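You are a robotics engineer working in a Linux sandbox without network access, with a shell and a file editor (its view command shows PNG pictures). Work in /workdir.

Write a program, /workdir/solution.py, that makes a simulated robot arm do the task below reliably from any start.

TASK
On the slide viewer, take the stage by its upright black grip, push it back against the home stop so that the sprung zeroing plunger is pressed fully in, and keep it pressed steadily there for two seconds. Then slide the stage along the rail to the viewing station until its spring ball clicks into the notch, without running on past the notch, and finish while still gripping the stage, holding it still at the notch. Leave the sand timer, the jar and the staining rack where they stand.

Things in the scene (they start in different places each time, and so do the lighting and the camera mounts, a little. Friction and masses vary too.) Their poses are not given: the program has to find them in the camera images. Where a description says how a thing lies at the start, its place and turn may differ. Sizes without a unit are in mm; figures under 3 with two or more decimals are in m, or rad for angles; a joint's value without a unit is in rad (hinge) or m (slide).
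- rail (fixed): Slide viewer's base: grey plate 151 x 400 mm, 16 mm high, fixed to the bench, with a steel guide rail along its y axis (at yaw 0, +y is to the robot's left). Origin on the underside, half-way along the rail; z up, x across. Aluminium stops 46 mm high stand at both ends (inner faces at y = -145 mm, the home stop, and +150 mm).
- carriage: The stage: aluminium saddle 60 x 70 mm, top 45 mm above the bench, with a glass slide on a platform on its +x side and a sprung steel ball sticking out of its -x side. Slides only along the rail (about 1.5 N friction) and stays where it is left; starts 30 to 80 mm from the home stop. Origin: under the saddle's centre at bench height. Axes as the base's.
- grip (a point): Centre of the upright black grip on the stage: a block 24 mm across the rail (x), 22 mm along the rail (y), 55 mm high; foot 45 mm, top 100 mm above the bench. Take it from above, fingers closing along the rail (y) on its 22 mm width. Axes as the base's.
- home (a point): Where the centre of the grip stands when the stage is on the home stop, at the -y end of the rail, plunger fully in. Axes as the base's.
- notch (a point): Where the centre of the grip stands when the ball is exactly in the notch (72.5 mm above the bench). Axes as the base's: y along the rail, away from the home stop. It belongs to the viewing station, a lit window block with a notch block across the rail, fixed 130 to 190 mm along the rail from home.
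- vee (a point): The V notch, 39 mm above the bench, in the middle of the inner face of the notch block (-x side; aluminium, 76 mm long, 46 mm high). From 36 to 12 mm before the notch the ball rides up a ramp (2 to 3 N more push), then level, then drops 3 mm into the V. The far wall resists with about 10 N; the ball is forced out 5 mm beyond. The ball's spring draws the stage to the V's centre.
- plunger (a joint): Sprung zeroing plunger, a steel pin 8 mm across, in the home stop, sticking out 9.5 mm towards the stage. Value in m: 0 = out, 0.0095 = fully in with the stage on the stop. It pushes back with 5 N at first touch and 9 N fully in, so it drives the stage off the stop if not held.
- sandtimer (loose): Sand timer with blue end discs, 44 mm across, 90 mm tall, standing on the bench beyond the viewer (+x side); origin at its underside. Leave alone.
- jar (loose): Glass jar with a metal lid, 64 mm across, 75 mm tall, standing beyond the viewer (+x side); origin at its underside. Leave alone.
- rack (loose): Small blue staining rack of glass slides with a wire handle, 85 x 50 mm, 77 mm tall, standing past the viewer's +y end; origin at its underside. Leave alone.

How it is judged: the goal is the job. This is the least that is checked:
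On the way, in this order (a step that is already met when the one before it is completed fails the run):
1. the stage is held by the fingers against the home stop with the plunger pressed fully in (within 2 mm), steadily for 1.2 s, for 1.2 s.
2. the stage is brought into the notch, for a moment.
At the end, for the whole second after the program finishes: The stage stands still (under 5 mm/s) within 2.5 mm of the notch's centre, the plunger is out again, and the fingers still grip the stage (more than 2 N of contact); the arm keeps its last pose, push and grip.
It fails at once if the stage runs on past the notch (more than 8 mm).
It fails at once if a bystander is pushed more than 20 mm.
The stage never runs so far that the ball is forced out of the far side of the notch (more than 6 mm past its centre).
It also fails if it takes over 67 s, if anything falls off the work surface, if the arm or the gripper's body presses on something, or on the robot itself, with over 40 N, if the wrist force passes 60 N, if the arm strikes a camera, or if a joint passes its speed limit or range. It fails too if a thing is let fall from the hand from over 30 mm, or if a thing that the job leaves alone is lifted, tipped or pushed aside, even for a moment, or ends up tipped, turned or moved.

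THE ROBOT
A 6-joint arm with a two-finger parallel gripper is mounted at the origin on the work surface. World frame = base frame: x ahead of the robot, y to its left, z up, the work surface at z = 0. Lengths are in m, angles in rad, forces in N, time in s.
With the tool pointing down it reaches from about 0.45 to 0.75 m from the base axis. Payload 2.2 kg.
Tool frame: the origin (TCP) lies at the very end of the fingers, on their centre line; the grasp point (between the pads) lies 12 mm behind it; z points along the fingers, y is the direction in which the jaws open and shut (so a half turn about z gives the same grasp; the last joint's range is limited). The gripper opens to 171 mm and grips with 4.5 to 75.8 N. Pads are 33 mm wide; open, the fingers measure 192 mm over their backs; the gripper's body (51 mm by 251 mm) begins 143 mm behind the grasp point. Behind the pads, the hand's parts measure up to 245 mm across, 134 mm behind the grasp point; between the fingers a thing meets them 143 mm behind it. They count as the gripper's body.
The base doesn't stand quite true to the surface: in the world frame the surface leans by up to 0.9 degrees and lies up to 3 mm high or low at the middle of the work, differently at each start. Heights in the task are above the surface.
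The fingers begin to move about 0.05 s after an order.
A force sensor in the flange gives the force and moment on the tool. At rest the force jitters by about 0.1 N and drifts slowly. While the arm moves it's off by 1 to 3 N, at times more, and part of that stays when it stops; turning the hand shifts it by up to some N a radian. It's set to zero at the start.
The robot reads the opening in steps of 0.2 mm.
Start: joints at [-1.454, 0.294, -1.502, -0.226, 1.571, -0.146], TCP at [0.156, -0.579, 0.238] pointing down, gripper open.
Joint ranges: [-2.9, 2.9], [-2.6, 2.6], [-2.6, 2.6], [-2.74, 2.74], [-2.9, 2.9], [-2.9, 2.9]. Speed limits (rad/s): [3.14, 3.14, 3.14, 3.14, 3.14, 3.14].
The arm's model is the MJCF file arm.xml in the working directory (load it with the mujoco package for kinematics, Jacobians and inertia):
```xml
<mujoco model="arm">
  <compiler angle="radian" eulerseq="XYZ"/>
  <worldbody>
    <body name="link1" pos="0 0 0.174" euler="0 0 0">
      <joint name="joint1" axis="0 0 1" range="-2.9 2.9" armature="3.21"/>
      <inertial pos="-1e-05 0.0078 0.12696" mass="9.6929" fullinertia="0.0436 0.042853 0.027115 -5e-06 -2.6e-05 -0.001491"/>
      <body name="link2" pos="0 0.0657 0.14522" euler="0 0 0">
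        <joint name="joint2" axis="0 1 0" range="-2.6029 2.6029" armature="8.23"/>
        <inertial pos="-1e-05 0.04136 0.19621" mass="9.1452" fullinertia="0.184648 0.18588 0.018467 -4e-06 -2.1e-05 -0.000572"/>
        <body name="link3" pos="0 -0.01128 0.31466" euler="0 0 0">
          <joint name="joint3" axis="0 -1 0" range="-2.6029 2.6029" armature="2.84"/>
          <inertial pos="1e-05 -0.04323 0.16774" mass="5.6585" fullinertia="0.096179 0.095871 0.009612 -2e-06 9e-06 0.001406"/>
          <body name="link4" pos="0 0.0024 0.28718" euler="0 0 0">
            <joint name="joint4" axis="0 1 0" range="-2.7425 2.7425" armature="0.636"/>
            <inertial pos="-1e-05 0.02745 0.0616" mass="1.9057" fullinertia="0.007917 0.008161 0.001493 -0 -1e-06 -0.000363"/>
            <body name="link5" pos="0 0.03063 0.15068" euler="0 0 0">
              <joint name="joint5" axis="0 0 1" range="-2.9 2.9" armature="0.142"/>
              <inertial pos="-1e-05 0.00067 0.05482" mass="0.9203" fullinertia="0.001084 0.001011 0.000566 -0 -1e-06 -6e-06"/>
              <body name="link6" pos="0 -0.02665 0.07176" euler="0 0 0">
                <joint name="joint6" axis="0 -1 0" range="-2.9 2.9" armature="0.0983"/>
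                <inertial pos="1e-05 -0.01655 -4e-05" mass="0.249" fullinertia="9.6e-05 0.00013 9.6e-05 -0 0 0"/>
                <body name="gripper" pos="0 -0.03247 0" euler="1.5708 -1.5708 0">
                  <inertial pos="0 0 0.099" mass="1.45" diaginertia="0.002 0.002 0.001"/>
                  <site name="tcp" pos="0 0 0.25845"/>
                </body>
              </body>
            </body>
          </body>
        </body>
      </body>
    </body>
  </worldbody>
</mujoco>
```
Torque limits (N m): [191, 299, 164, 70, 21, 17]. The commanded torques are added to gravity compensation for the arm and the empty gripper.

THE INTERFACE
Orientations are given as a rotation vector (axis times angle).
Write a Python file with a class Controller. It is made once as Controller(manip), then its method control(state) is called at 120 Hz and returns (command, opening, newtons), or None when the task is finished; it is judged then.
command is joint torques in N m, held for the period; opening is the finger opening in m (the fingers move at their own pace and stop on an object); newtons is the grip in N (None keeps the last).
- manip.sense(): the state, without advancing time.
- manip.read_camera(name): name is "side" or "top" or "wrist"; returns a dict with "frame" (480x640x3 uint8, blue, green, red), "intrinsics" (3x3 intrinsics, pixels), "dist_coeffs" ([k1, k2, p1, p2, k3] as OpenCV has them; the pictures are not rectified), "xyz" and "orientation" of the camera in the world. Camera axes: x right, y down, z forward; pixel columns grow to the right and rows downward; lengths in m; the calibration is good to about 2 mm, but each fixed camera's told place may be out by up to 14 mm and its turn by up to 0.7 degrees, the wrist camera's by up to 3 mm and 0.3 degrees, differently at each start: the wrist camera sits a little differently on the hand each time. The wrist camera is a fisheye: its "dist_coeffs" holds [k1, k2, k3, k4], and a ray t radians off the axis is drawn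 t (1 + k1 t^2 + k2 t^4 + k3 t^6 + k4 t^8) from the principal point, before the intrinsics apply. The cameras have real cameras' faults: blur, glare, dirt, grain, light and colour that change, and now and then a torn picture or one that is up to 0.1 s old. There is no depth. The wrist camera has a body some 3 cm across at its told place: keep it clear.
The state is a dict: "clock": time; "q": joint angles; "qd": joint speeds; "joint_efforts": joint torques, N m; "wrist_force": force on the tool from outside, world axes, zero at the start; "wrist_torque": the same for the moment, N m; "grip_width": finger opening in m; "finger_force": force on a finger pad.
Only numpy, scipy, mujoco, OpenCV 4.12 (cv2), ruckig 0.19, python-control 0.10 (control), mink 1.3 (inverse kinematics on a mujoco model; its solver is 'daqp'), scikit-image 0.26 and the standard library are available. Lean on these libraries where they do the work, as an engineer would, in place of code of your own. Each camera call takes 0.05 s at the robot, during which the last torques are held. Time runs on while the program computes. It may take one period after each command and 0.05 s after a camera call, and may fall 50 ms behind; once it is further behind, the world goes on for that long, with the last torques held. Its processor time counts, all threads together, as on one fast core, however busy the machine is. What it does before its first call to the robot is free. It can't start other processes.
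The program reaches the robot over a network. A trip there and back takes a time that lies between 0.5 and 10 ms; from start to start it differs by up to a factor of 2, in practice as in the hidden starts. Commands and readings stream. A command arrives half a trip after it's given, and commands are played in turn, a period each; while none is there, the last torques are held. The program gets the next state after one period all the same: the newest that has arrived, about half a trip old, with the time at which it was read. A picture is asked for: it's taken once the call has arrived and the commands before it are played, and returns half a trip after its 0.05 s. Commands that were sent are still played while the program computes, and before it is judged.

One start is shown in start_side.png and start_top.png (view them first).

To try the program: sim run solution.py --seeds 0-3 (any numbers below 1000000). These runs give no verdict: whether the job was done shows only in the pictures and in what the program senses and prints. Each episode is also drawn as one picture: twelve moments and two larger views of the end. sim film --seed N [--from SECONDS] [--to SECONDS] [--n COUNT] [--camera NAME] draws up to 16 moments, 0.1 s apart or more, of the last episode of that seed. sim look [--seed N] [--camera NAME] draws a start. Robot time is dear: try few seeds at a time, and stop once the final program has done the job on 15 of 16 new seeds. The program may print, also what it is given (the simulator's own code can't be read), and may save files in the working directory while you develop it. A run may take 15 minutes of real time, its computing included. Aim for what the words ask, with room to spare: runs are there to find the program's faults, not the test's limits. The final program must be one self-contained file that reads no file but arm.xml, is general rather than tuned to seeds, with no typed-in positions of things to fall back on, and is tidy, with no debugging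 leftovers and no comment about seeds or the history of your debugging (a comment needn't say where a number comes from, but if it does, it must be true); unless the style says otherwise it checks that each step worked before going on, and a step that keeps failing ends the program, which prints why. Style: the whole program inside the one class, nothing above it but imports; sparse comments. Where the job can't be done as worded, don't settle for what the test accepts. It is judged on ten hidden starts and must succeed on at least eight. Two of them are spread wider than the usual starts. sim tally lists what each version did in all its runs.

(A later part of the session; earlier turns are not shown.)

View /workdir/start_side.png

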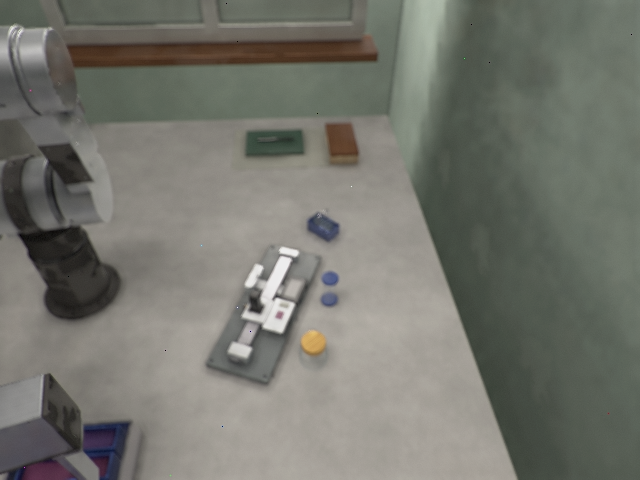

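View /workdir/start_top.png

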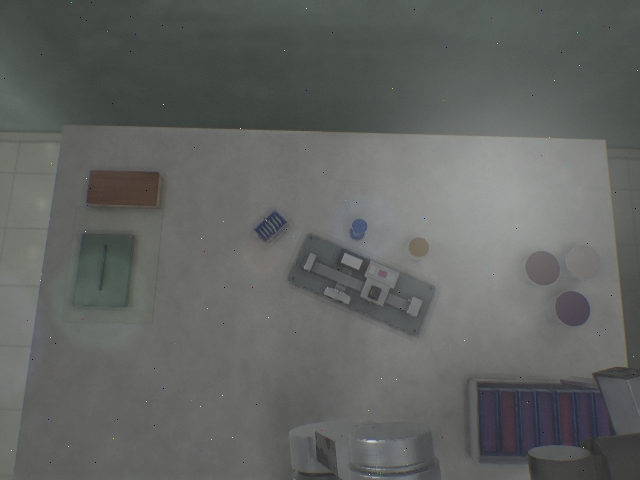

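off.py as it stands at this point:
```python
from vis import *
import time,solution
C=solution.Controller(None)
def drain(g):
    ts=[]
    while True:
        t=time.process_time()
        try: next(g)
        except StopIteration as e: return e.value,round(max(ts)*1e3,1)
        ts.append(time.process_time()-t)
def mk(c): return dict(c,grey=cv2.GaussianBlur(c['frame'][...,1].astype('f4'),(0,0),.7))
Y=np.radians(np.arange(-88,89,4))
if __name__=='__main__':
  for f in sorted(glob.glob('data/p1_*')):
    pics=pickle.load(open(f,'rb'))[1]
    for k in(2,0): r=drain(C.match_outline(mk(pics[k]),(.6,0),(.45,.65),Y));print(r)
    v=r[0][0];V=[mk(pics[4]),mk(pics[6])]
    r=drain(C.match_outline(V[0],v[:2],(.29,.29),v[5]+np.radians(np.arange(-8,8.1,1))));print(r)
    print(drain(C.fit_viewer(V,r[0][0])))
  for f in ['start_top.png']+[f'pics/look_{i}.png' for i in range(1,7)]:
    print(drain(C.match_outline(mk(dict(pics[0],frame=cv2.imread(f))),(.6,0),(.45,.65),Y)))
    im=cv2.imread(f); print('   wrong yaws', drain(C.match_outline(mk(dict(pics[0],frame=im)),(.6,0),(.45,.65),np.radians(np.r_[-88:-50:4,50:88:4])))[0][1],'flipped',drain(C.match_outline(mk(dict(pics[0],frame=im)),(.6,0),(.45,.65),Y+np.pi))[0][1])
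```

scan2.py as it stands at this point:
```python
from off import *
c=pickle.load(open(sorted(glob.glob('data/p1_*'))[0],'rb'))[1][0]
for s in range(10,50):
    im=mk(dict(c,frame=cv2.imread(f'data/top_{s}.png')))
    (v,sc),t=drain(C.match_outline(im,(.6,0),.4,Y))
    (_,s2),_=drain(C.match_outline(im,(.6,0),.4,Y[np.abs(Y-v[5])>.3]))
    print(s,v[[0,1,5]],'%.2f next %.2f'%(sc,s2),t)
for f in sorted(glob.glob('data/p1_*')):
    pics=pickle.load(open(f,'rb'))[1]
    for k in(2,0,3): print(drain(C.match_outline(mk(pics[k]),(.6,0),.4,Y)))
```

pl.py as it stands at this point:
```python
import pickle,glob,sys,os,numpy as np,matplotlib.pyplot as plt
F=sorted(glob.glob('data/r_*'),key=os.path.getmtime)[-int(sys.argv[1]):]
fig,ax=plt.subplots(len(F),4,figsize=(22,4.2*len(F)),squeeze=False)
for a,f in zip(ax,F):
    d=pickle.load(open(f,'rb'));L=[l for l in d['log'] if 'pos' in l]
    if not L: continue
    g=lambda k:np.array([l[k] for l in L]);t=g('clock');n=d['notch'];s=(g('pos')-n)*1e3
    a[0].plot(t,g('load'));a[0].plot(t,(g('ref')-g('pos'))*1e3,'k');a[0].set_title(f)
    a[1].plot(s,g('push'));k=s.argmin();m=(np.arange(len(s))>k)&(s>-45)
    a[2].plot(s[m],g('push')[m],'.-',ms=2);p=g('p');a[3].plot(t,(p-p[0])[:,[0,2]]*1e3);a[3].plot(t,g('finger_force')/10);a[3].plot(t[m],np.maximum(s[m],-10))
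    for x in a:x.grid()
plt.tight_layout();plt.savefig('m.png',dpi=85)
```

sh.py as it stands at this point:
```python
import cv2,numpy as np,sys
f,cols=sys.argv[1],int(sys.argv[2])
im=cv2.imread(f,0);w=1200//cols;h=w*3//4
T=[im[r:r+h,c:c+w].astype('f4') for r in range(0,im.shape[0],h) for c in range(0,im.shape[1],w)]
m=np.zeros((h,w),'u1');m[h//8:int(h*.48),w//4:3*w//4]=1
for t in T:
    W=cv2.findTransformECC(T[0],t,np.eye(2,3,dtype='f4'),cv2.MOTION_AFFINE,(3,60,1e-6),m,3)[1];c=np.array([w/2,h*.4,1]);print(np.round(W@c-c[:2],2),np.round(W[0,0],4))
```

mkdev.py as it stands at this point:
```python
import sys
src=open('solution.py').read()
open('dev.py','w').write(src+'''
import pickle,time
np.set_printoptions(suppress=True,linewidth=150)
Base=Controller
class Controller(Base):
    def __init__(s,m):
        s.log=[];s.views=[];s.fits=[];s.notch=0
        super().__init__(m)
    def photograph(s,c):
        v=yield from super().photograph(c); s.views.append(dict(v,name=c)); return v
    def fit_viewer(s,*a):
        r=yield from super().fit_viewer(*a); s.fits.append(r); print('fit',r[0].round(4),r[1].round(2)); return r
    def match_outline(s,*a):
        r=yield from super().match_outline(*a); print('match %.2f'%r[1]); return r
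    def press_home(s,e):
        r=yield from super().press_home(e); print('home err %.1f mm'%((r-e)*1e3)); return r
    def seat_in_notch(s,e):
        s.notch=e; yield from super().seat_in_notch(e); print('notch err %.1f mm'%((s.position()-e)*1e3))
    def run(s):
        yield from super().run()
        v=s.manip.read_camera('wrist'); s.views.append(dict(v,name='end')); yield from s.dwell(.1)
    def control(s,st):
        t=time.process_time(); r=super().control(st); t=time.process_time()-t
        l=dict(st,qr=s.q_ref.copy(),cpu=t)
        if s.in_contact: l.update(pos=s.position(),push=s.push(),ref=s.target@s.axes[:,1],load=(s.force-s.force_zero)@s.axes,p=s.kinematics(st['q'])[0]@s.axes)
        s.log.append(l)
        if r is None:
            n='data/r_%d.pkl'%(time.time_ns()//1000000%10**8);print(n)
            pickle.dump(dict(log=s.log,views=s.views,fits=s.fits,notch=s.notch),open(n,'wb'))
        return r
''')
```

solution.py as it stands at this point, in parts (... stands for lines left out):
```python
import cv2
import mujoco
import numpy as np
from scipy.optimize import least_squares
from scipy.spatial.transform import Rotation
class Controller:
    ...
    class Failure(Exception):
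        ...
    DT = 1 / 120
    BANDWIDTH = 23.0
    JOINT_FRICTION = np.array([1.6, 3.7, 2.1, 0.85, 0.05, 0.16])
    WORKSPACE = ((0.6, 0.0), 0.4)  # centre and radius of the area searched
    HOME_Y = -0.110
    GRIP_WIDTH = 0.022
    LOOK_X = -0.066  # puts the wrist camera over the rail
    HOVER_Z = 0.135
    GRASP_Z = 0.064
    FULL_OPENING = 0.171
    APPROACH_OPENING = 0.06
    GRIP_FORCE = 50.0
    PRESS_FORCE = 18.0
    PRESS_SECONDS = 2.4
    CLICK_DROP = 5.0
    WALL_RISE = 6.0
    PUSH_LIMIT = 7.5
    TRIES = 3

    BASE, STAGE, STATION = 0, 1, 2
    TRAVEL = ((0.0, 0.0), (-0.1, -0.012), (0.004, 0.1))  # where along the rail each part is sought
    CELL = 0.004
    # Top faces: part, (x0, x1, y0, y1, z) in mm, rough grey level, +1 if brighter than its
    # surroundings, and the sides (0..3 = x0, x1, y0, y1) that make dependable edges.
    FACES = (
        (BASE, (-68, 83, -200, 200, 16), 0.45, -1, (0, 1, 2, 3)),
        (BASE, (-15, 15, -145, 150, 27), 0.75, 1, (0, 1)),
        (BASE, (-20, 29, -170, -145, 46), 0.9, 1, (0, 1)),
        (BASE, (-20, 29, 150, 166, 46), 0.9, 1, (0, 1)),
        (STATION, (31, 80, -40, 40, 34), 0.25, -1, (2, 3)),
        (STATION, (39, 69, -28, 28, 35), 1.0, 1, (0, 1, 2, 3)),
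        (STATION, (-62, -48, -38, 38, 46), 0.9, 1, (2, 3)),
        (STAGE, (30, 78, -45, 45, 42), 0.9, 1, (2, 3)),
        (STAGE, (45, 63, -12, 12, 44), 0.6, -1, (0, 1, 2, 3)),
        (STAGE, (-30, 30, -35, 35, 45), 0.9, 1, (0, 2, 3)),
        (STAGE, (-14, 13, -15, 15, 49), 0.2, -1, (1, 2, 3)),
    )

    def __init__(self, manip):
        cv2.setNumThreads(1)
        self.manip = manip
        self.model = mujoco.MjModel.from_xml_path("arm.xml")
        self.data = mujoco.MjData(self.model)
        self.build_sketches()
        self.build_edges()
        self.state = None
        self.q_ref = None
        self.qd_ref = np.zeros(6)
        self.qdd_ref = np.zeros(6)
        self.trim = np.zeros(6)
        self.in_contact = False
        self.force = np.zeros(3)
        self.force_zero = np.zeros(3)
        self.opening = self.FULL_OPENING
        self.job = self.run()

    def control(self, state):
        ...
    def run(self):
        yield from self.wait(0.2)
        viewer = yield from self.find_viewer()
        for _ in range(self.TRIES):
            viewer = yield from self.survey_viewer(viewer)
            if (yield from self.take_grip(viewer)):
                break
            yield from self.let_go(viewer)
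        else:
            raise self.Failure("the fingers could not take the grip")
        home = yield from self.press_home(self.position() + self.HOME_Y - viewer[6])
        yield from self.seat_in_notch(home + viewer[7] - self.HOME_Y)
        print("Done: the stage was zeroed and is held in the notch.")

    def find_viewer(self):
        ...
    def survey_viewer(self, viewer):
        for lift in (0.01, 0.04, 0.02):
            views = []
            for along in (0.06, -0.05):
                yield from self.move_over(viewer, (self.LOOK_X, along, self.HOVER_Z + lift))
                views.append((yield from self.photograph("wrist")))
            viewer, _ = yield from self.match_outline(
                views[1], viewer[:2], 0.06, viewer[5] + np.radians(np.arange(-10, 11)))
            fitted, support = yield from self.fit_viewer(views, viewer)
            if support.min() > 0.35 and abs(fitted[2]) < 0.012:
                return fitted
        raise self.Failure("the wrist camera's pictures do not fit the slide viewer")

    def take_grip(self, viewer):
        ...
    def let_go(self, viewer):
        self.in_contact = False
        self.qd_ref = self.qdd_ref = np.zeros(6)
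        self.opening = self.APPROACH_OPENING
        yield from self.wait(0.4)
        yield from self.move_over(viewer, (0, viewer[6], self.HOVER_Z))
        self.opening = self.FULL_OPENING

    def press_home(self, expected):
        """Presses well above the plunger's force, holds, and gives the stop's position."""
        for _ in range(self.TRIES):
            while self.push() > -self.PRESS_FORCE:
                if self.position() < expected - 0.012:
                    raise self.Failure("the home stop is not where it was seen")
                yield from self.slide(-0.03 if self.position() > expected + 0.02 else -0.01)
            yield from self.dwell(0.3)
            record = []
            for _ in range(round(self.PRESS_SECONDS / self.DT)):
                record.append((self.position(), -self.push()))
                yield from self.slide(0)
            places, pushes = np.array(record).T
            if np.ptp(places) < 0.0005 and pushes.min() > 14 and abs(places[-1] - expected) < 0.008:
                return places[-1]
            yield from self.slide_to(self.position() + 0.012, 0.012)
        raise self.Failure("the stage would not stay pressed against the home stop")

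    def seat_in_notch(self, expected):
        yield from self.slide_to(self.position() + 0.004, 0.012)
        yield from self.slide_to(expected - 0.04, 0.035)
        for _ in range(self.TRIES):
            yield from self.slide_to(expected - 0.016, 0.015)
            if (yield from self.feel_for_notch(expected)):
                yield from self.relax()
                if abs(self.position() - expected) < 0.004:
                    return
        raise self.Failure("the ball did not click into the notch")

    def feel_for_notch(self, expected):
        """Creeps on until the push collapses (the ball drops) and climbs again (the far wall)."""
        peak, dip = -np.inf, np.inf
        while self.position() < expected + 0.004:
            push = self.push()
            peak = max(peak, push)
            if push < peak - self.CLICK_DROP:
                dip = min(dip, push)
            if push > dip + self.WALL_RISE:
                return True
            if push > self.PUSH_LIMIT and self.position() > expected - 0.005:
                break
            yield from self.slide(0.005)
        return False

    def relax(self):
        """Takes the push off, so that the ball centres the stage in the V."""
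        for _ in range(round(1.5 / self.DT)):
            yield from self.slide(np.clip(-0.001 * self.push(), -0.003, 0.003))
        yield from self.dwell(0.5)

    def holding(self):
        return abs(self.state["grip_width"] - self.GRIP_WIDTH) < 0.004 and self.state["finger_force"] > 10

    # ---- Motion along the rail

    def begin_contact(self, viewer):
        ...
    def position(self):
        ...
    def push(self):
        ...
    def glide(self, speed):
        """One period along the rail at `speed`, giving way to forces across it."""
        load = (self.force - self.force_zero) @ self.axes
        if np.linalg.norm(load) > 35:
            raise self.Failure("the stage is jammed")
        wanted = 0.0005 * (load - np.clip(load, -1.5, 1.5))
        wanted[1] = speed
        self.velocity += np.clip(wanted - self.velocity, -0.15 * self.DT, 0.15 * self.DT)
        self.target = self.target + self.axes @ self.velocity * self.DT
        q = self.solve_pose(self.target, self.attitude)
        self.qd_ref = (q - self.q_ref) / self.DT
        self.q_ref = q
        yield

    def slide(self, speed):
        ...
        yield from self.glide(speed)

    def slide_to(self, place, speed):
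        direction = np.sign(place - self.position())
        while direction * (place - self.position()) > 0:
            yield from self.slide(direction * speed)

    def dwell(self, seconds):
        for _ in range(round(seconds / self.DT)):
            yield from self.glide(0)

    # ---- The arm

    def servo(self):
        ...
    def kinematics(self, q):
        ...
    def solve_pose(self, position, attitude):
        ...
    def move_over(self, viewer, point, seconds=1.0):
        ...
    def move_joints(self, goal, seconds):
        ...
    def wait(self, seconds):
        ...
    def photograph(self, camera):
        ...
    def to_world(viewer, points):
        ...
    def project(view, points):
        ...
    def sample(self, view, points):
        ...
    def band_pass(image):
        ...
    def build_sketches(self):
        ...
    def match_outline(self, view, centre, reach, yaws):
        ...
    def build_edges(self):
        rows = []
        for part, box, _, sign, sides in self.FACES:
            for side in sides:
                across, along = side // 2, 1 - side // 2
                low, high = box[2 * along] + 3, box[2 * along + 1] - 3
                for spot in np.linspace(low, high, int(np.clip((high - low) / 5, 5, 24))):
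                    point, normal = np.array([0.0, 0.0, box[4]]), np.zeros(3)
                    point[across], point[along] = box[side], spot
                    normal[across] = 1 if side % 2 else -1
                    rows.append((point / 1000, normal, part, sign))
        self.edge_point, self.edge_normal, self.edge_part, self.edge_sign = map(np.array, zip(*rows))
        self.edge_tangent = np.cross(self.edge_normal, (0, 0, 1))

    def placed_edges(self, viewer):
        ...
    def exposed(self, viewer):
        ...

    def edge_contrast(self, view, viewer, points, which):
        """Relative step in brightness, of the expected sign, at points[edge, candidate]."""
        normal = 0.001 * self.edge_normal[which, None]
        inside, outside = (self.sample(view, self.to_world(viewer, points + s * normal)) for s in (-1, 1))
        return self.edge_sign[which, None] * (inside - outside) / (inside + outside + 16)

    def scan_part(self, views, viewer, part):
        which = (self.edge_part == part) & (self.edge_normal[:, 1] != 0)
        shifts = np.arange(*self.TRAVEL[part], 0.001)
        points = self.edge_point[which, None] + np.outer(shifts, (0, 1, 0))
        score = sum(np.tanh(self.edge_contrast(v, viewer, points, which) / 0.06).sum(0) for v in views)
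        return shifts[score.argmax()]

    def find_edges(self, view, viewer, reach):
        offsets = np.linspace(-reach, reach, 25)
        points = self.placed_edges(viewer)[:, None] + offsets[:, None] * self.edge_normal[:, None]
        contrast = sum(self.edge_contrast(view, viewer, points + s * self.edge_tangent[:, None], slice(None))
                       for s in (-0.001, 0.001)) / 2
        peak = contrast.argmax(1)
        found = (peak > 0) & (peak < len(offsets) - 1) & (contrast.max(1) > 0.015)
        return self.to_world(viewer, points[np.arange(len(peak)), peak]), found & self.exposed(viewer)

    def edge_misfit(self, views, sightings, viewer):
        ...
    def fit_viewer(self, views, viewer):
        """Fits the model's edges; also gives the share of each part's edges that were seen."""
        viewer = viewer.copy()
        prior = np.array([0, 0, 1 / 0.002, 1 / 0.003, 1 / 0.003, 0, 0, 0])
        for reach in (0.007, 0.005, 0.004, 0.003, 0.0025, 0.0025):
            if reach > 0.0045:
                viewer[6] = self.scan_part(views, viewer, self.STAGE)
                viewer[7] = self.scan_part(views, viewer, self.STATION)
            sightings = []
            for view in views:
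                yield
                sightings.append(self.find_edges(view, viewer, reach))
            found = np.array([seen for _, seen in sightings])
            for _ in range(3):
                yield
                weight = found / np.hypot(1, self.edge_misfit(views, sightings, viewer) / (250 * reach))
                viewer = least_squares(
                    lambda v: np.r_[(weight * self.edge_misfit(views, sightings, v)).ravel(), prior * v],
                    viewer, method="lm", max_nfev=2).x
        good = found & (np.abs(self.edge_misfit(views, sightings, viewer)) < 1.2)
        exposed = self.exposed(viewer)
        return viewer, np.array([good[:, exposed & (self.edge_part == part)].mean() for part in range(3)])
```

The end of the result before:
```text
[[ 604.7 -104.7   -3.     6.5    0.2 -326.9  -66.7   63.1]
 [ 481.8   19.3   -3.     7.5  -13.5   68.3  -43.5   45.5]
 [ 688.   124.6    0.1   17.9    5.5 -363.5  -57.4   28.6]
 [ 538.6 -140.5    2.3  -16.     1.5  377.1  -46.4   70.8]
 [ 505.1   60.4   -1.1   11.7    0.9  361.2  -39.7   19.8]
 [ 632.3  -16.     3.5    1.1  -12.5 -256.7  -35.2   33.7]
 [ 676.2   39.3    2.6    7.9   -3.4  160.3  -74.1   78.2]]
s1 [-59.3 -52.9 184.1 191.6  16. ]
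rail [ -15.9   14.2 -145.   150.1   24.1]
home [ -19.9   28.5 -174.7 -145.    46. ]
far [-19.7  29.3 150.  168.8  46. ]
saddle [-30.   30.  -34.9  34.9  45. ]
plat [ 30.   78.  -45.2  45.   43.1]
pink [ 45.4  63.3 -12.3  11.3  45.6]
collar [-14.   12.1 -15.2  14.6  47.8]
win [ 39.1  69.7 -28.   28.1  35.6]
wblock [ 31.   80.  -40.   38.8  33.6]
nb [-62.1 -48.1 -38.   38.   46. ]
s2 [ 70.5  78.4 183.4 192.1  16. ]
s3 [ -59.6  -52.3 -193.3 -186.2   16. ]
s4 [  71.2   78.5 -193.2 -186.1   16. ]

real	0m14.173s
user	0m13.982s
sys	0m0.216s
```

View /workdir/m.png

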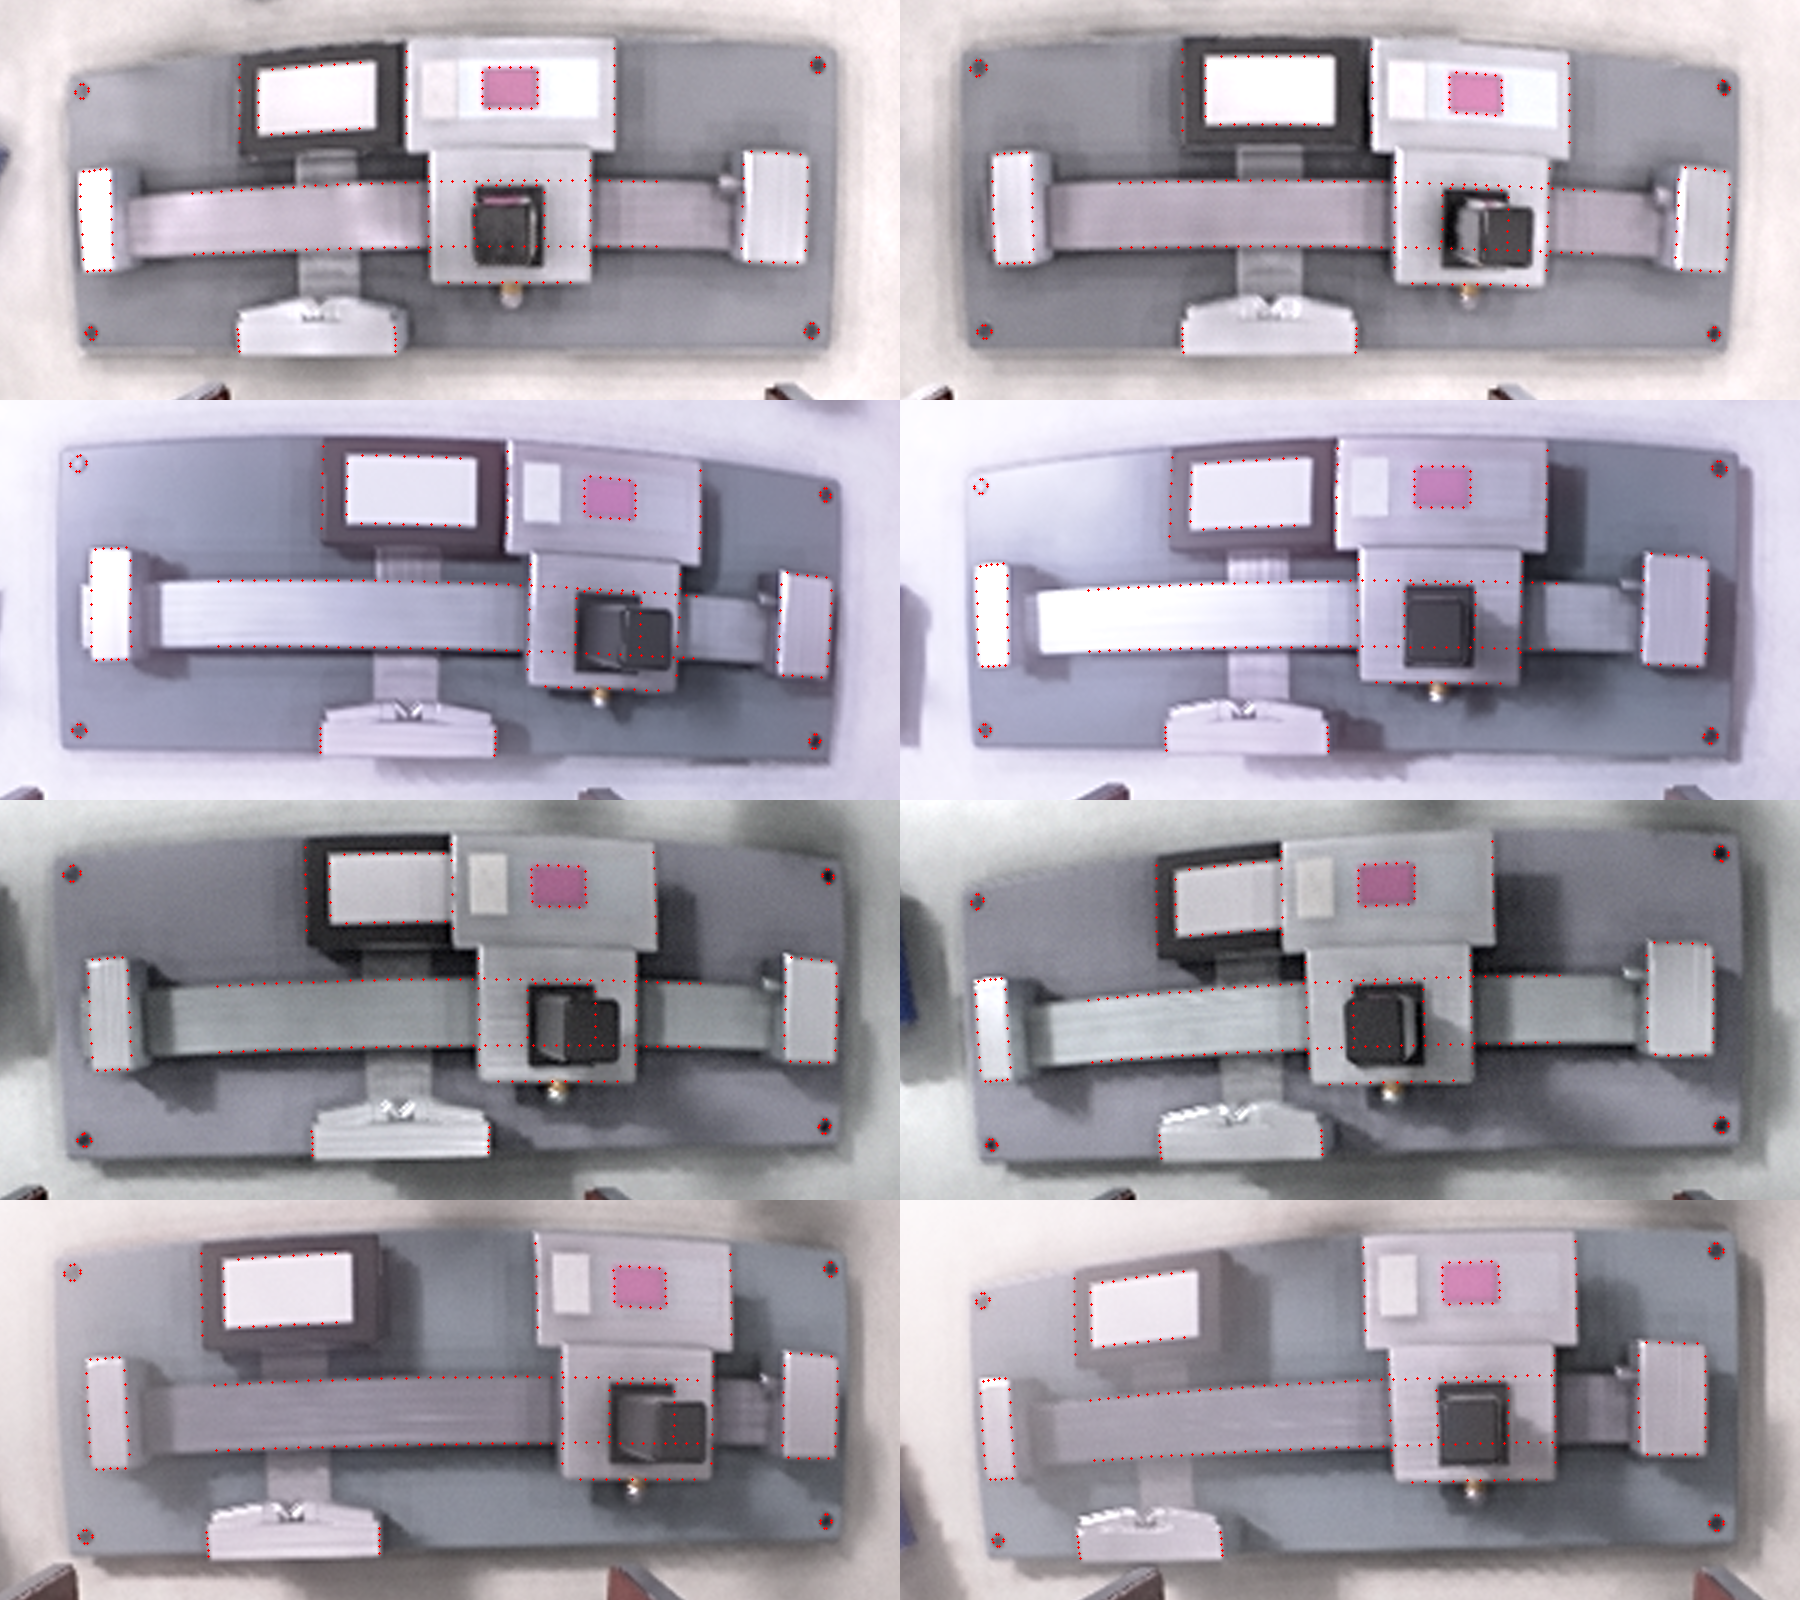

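```bash
cd /workdir; python - <<'E'
s=open('solution.py').read()
a=s.index('    # Top faces');b=s.index('    def __init__')
s=s[:a]+'''    # Top faces: part, (x0, x1, y0, y1, z) in mm, rough grey level, +1 if brighter than its
    # surroundings, and the sides (0..3 = x0, x1, y0, y1) that make dependable edges.
    FACES = (
        (BASE, (-66, 85, -200, 200, 16), 0.45, -1, ()),  # plate: shadows blur its outline
        (BASE, (-59.5, -52.5, 184.5, 191.5, 16), 0.3, -1, (0, 1, 2, 3)),  # screws
        (BASE, (71, 78, 184.5, 191.5, 16), 0.3, -1, (0, 1, 2, 3)),
        (BASE, (-59.5, -52.5, -193, -186, 16), 0.3, -1, (0, 1, 2, 3)),
        (BASE, (71, 78, -193, -186, 16), 0.3, -1, (0, 1, 2, 3)),
        (BASE, (-15.5, 14.5, -140, 145, 24), 0.75, 1, (0, 1)),  # guide rail
        (BASE, (-20, 29, -175, -145, 46), 0.9, 1, (0, 1, 2, 3)),  # home stop
        (BASE, (-20, 29, 150, 169, 46), 0.9, 1, (0, 1, 2, 3)),  # far stop
        (STATION, (31, 80, -39, 39, 34), 0.25, -1, (3,)),  # window block
        (STATION, (39, 69.5, -28, 28, 35.5), 1.0, 1, (0, 1, 2, 3)),  # window
        (STATION, (-64, -48, -38, 38, 46), 0.9, 1, (2, 3)),  # notch block
        (STAGE, (30, 78, -45, 45, 43), 0.9, 1, (2, 3)),  # platform
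        (STAGE, (45.5, 63.5, -12, 12, 45.5), 0.6, -1, (0, 1, 2, 3)),  # specimen
        (STAGE, (-30, 30, -35, 35, 45), 0.9, 1, (0, 2, 3)),  # saddle
        (STAGE, (-14, 12, -15, 15, 48), 0.2, -1, (1, 3)),  # foot of the grip
    )

'''+s[b:]
s=s.replace("np.linspace(low, high, int(np.clip((high - low) / 5, 5, 24)))","np.linspace(low, high, int(np.clip((high - low) / 2, 2, 6) + (high - low) // 12))")
a=s.index('    def scan_part');b=s.index('    def find_edges')
s=s[:a]+'''    def scan(self, views, viewer, part, axis, span):
        """The shift along `axis` within `span` at which a part's edges are seen best."""
        which = (self.edge_part == part) & (self.edge_normal[:, axis] != 0)
        shifts = np.arange(*span, 0.001)
        points = self.edge_point[which, None] + np.outer(shifts, np.eye(3)[axis])
        score = sum(np.tanh(self.edge_contrast(v, viewer, points, which) / 0.06).sum(0) for v in views)
        return shifts[score.argmax()]

'''+s[b:]
s=s.replace('''            if reach > 0.0045:
                viewer[6] = self.scan_part(views, viewer, self.STAGE)
                viewer[7] = self.scan_part(views, viewer, self.STATION)
''','''            if reach > 0.0045:
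                for axis in (0, 1):
                    shift = self.scan(views, viewer, self.BASE, axis, (-0.02, 0.02))
                    viewer[:3] = self.to_world(viewer, shift * np.eye(3)[axis])
                yield
                viewer[6:] = [self.scan(views, viewer, p, 1, self.TRAVEL[p]) for p in (self.STAGE, self.STATION)]
''').replace("(0.007, 0.005, 0.004, 0.003, 0.0025, 0.0025)","(0.006, 0.005, 0.005, 0.003, 0.0025, 0.0025)").replace("1 / 0.002, 1 / 0.003, 1 / 0.003","1 / 0.002, 1 / 0.005, 1 / 0.005")
s=s.replace('''        home = yield from self.press_home(self.position() + self.HOME_Y - viewer[6])
        yield from self.seat_in_notch(home + viewer[7] - self.HOME_Y)
''','''        origin = self.position() - viewer[6]
        yield from self.press_home(origin + self.HOME_Y)
        yield from self.seat_in_notch(origin + viewer[7])
''')
a=s.index('    def press_home');b=s.index('    def seat_in_notch')
s=s[:a]+'''    def press_home(self, expected):
        """Presses well above the plunger's force and checks that the stage stands on the stop."""
        for _ in range(self.TRIES):
            while self.push() > -self.PRESS_FORCE:
                if self.position() < expected - 0.015:
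                    raise self.Failure("the home stop is not where it was seen")
                yield from self.slide(-0.03 if self.position() > expected + 0.02 else -0.01)
            yield from self.hold_push(-self.PRESS_FORCE, 0.6)
            places, pushes = yield from self.hold_push(-self.PRESS_FORCE, self.PRESS_SECONDS)
            if np.ptp(places) < 0.0006 and pushes.max() < 4 - self.PRESS_FORCE and places[-1] < expected + 0.008:
                return
            yield from self.slide_to(self.position() + 0.012, 0.012)
        raise self.Failure("the stage would not stay pressed against the home stop")

'''+s[b:]
a=s.index('    def relax');b=s.index('    def holding')
s=s[:a]+s[b:]
s=s.replace('''                yield from self.relax()
                if abs(self.position() - expected) < 0.004:
''','''                # With the push off, the ball centres the stage in the V.
                yield from self.hold_push(0, 1.5)
                places, _ = yield from self.hold_push(0, 0.7)
                if np.ptp(places) < 0.0005 and abs(places[-1] - expected) < 0.006:
''').replace("PRESS_SECONDS = 2.4","PRESS_SECONDS = 2.2").replace("PRESS_FORCE = 18.0","PRESS_FORCE = 17.0")
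s=s.replace('''    def dwell(self''','''    def hold_push(self, newtons, seconds):
        """Regulates the push along the rail; gives the positions and pushes that it saw."""
        record = []
        for _ in range(round(seconds / self.DT)):
            record.append((self.position(), self.push()))
            yield from self.slide(np.clip(0.001 * (newtons - self.push()), -0.004, 0.004))
        return np.array(record).T

    def dwell(self''')
open('solution.py','w').write(s)
s=open('mkdev.py').read()
s=s.replace("r=yield from super().press_home(e); print('home err %.1f mm'%((r-e)*1e3)); return r","yield from super().press_home(e); print('home err %.1f mm'%((s.position()-e)*1e3))")
open('mkdev.py','w').write(s)
E
cat > val.py <<'E'
from off import *
rng=np.random.default_rng(0)
for f in sorted(glob.glob('data/r_*')):
    d=pickle.load(open(f,'rb'));V=[c for c in d['views'] if c['name']=='wrist'][-2:];v=d['fits'][-1][0]
    L=[l for l in d['log'] if 'pos' in l];pos=np.array([l['pos'] for l in L]);s0=pos[215]
    (m,sc),_=drain(C.match_outline(V[1],v[:2],.06,v[5]+np.radians(np.arange(-10,11))))
    (w,sup),t=drain(C.fit_viewer(V,m));p=np.array([l['p'] for l in L])
    print(f,(w*1e3).round(1),sup.round(2),'home %.1f notch %.1f'%((pos.min()-s0-(-.11-w[6]))*1e3,(pos[-1]-s0-(w[7]-w[6]))*1e3),t)
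    D=[]
    for k in range(6):
        m2=m+rng.uniform(-1,1,8)*[.008,.008,0,0,0,.025,0,0];(w2,sup),t=drain(C.fit_viewer(V,m2));D.append(np.abs(w2-w))
    print('     perturbed',(np.max(D,0)*1e3).round(1))
E
OMP_NUM_THREADS=1 python val.py; OMP_NUM_THREADS=1 python scan2.py | awk '{print $(NF-3),$(NF-1)}' | sort | head -12
```

```text
data/r_15036653.pkl [ 604.7 -104.6   -2.8    6.1   -0.8 -327.4  -67.    62.8] [0.94 0.91 0.87] home -0.7 notch 0.3 6.6
     perturbed [0.  0.1 0.  0.4 0.8 0.1 0.1 0. ]
data/r_15037272.pkl [481.4  19.4  -2.4   6.6  -6.   67.1 -43.8  44.8] [0.91 0.88 0.63] home -0.5 notch 0.7 6.5
     perturbed [0.  0.  0.1 0.5 0.5 0.1 0.1 0.1]
data/r_15416782.pkl [ 687.9  124.9    0.1   13.5    1.2 -364.2  -57.9   28.1] [0.82 0.93 0.89] home -3.2 notch -2.5 7.2
     perturbed [0.1 0.  0.1 1.  0.9 0.3 0.1 0.1]
data/r_15418344.pkl [ 538.4 -140.8    2.3   -8.8   -1.6  376.1  -46.    71.1] [0.76 0.93 0.75] home -0.5 notch -169.5 3.7
     perturbed [0.  0.  0.1 0.3 0.8 0.2 0.  0.1]
data/r_15419241.pkl [504.7  60.5  -1.1   6.4   1.  361.1 -40.1  19.4] [0.9  0.91 0.74] home -0.9 notch -0.0 3.9
     perturbed [0.  0.  0.  0.6 0.5 0.1 0.  0. ]
data/r_15426485.pkl [ 631.7  -15.8    3.6   -0.2   -4.1 -258.7  -35.7   33.3] [0.86 0.9  0.66] home -0.6 notch -131.6 3.9
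     perturbed [0.  0.  0.1 0.4 0.4 0.2 0.  0.1]
data/r_15430632.pkl [675.9  39.2   2.8   5.8  -1.3 159.2 -74.3  77.8] [0.93 0.97 0.84] home -1.5 notch -0.6 3.7
     perturbed [0.  0.1 0.  0.4 0.2 0.2 0.1 0. ]
0.052 0.4946264624595642),
0.052 0.5595483779907227),
0.052 0.6041112542152405),
0.052 0.6259196400642395),
0.052 0.6294205784797668),
0.052 0.6550399661064148),
0.39 0.33
0.40 0.31
0.46 0.30
0.46 0.34
0.49 0.29
0.53 0.37
```

```bash
cd /workdir; python - <<'E'
s=open('solution.py').read()
s=s.replace('''        origin = self.position() - viewer[6]
        yield from self.press_home(origin + self.HOME_Y)
        yield from self.seat_in_notch(origin + viewer[7])
''','''        yield from self.press_home(self.position() + self.HOME_Y - viewer[6])
        yield from self.seat_in_notch(self.position() + viewer[7] - self.HOME_Y)
''').replace("while self.position() < expected + 0.004:","while self.position() < expected + 0.005:").replace("support.min() > 0.35","support.min() > 0.4")
s=s.replace('''                yield from self.hold_push(0, 1.5)
''','''                self.lift = self.FINAL_LIFT
                yield from self.hold_push(0, 2.0)
''').replace('''                    return
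        raise self.Failure("the ball''','''                    return
                self.lift = 0.0
        raise self.Failure("the ball''').replace("        self.in_contact = False\n        self.force =","        self.in_contact = False\n        self.lift = 0.0\n        self.force =")
s=s.replace('''        wanted = 0.0005 *''','''        load[2] += self.lift
        wanted = 0.0005 *''').replace("    TRIES = 3\n","    FINAL_LIFT = 12.0  # the arm sags onto the stage when the program lets go of it\n    TRIES = 3\n")
open('solution.py','w').write(s)
E
python mkdev.py; for s in 12 42 15 44; do sim run dev.py --seeds $s & done; wait; python pl.py 4
```

View /workdir/m.png

```text
seed 15: ran (33.92 s, 0.12 s of it while the program computed)
  peaks (forces smoothed over 0.04 s; joint_speed as a share of its limit): {'wrist_N': 39.44, 'joint_speed': 0.31}
  printed:
    match 0.60
    match 0.70
    fit [ 0.6879  0.1249  0.0001  0.0135  0.0011 -0.3639 -0.0579  0.0281] [0.82 0.94 0.88]
    home err -3.2 mm
    notch err 0.6 mm
    Done: the stage was zeroed and is held in the notch.
    data/r_15578246.pkl
seed 44: ran (33.46 s, 0.12 s of it while the program computed)
  peaks (forces smoothed over 0.04 s; joint_speed as a share of its limit): {'wrist_N': 22.11, 'joint_speed': 0.31}
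  printed:
    match 0.68
    match 0.68
    fit [ 0.5385 -0.1409  0.0024 -0.0095  0.0003  0.376  -0.046   0.071 ] [0.78 0.92 0.73]
    home err -0.9 mm
    notch err 0.5 mm
    Done: the stage was zeroed and is held in the notch.
    data/r_15580088.pkl
seed 15 drawn, picture: /workdir/pics/film_14_15.png
1 run
seed 42: ran (37.93 s, 0.12 s of it while the program computed)
  peaks (forces smoothed over 0.04 s; joint_speed as a share of its limit): {'wrist_N': 38.25, 'joint_speed': 0.31}
  printed:
    match 0.41
    match 0.34
    match 0.41
    match 0.51
    fit [ 0.6759  0.0392  0.0028  0.0056 -0.0011  0.159  -0.0743  0.0778] [0.92 0.97 0.84]
    home err -1.5 mm
    notch err 0.8 mm
    Done: the stage was zeroed and is held in the notch.
    data/r_15581054.pkl
seed 44 drawn, picture: /workdir/pics/film_15_44.png
1 run
seed 12: ran (37.95 s, 0.09 s of it while the program computed)
  peaks (forces smoothed over 0.04 s; joint_speed as a share of its limit): {'wrist_N': 39.48, 'joint_speed': 0.31}
  printed:
    match 0.38
    match 0.38
    match 0.39
    match 0.46
    fit [ 0.6317 -0.016   0.0034  0.0003 -0.0039 -0.259  -0.0356  0.0335] [0.85 0.88 0.69]
    home err -0.3 mm
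    notch err 0.3 mm
    Done: the stage was zeroed and is held in the notch.
    data/r_15582140.pkl
seed 42 drawn, picture: /workdir/pics/film_17_42.png
1 run
seed 12 drawn, picture: /workdir/pics/film_16_12.png
1 run
```

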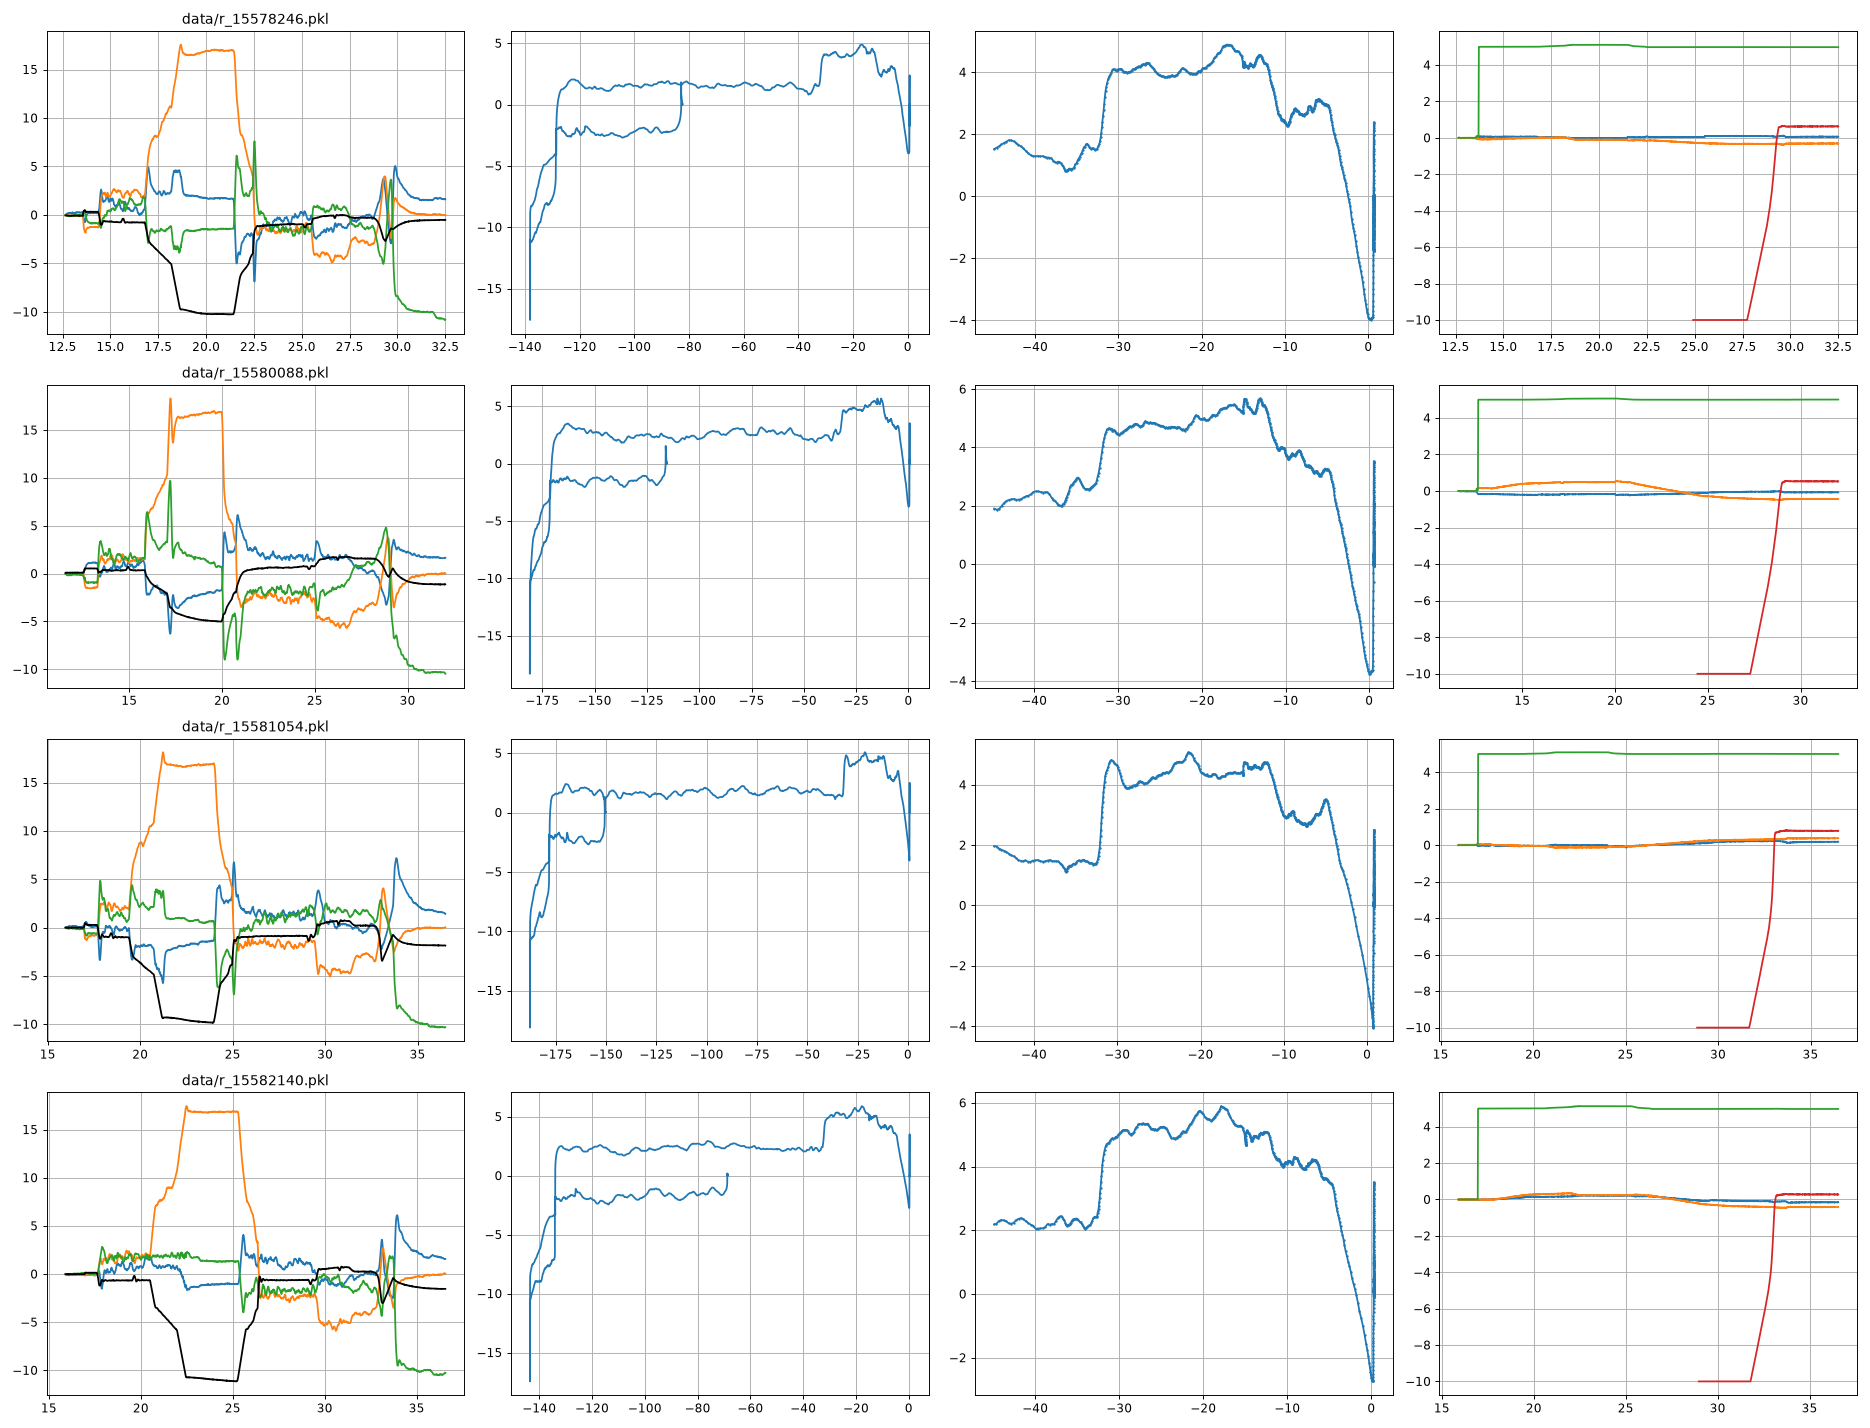

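```bash
cd /workdir; for a in "15 32.3 33.9" "44 31.8 33.4"; do set -- $a; f=$(sim film --seed $1 --from $2 --to $3 --n 6 --camera wrist | awk '{print $NF}'); python sh.py $f 3; echo; done
cat > tune.py <<'E'
from off import *
import solution
c=pickle.load(open(sorted(glob.glob('data/p1_*'))[0],'rb'))[1][0]
I=[mk(dict(c,frame=cv2.imread(f'data/top_{s}.png'))) for s in (12,42,25,30,38,35,16,40,14,21)]
for f in ('r_15581054','r_15582140'): I+=pickle.load(open(f'data/{f}.pkl','rb'))['views'][:2]
F0=C.FACES
for plate,rail,al,s2 in((.45,.75,.9,5),(.6,.75,.9,5),(.6,.9,1.1,5),(.7,.9,1.1,5),(.6,.75,1.1,3.5),(.6,.75,1.1,8)):
    C.FACES=[(p,b,{.45:plate,.75:rail,.9:al}.get(g,g),s,e) for p,b,g,s,e in F0]
    C.band_pass=lambda im:np.tanh((cv2.GaussianBlur(im,(0,0),.8)-cv2.GaussianBlur(im,(0,0),s2))/.2)
    C.build_sketches();R=[]
    for im in I:
        (v,sc),t=drain(C.match_outline(im,(.6,0),.4,Y));(_,n),_=drain(C.match_outline(im,(.6,0),.4,Y[np.abs(Y-v[5])>.3]));R.append((sc,n))
    R=np.array(R);print(plate,rail,al,s2,R[:,0].round(2),'\n   ratio',(R[:,0]/R[:,1]).round(2))
E
OMP_NUM_THREADS=1 python tune.py
```

```text
[ 0. -0.] 1.0
[0.01 0.01] 1.0
[0.01 0.01] 1.0008
[0.01 0.01] 1.0008
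[0.01 0.  ] 1.0007
[0.01 0.02] 1.0008

[-0. -0.] 1.0
[-0.  0.] 1.0003
[-0.02  0.01] 1.0004
[-0.02  0.01] 1.0003
[-0.02  0.01] 1.0004
[-0.02  0.01] 1.0004

0.45 0.75 0.9 5 [0.39 0.4  0.46 0.46 0.49 0.54 0.53 0.75 0.54 0.75 0.41 0.34 0.38 0.38] 
   ratio [1.18 1.3  1.35 1.57 1.66 1.75 1.42 1.83 1.72 2.26 1.33 1.15 1.16 1.22]
0.6 0.75 0.9 5 [0.39 0.4  0.46 0.46 0.5  0.53 0.53 0.73 0.53 0.75 0.41 0.31 0.39 0.37] 
   ratio [1.19 1.28 1.42 1.44 1.68 1.7  1.54 1.84 1.64 2.38 1.29 1.03 1.19 1.23]
0.6 0.9 1.1 5 [0.44 0.45 0.49 0.49 0.52 0.57 0.56 0.76 0.55 0.76 0.46 0.34 0.43 0.41] 
   ratio [1.38 1.46 1.46 1.68 1.73 1.81 1.58 2.14 1.8  2.46 1.48 1.14 1.34 1.38]
0.7 0.9 1.1 5 [0.45 0.46 0.5  0.49 0.54 0.57 0.57 0.74 0.53 0.75 0.47 0.34 0.44 0.42] 
   ratio [1.45 1.56 1.57 1.65 1.79 1.82 1.74 2.34 1.71 2.41 1.54 1.11 1.41 1.47]
0.6 0.75 1.1 3.5 [0.41 0.43 0.47 0.44 0.51 0.54 0.53 0.7  0.5  0.72 0.44 0.32 0.4  0.39] 
   ratio [1.4  1.53 1.5  1.46 1.66 1.77 1.78 2.33 1.68 2.29 1.55 1.02 1.38 1.47]
0.6 0.75 1.1 8 [0.43 0.45 0.5  0.51 0.52 0.59 0.58 0.79 0.56 0.79 0.46 0.4  0.42 0.42] 
   ratio [1.19 1.47 1.41 1.6  1.47 1.63 1.55 1.72 1.73 1.98 1.43 1.18 1.18 1.24]
```

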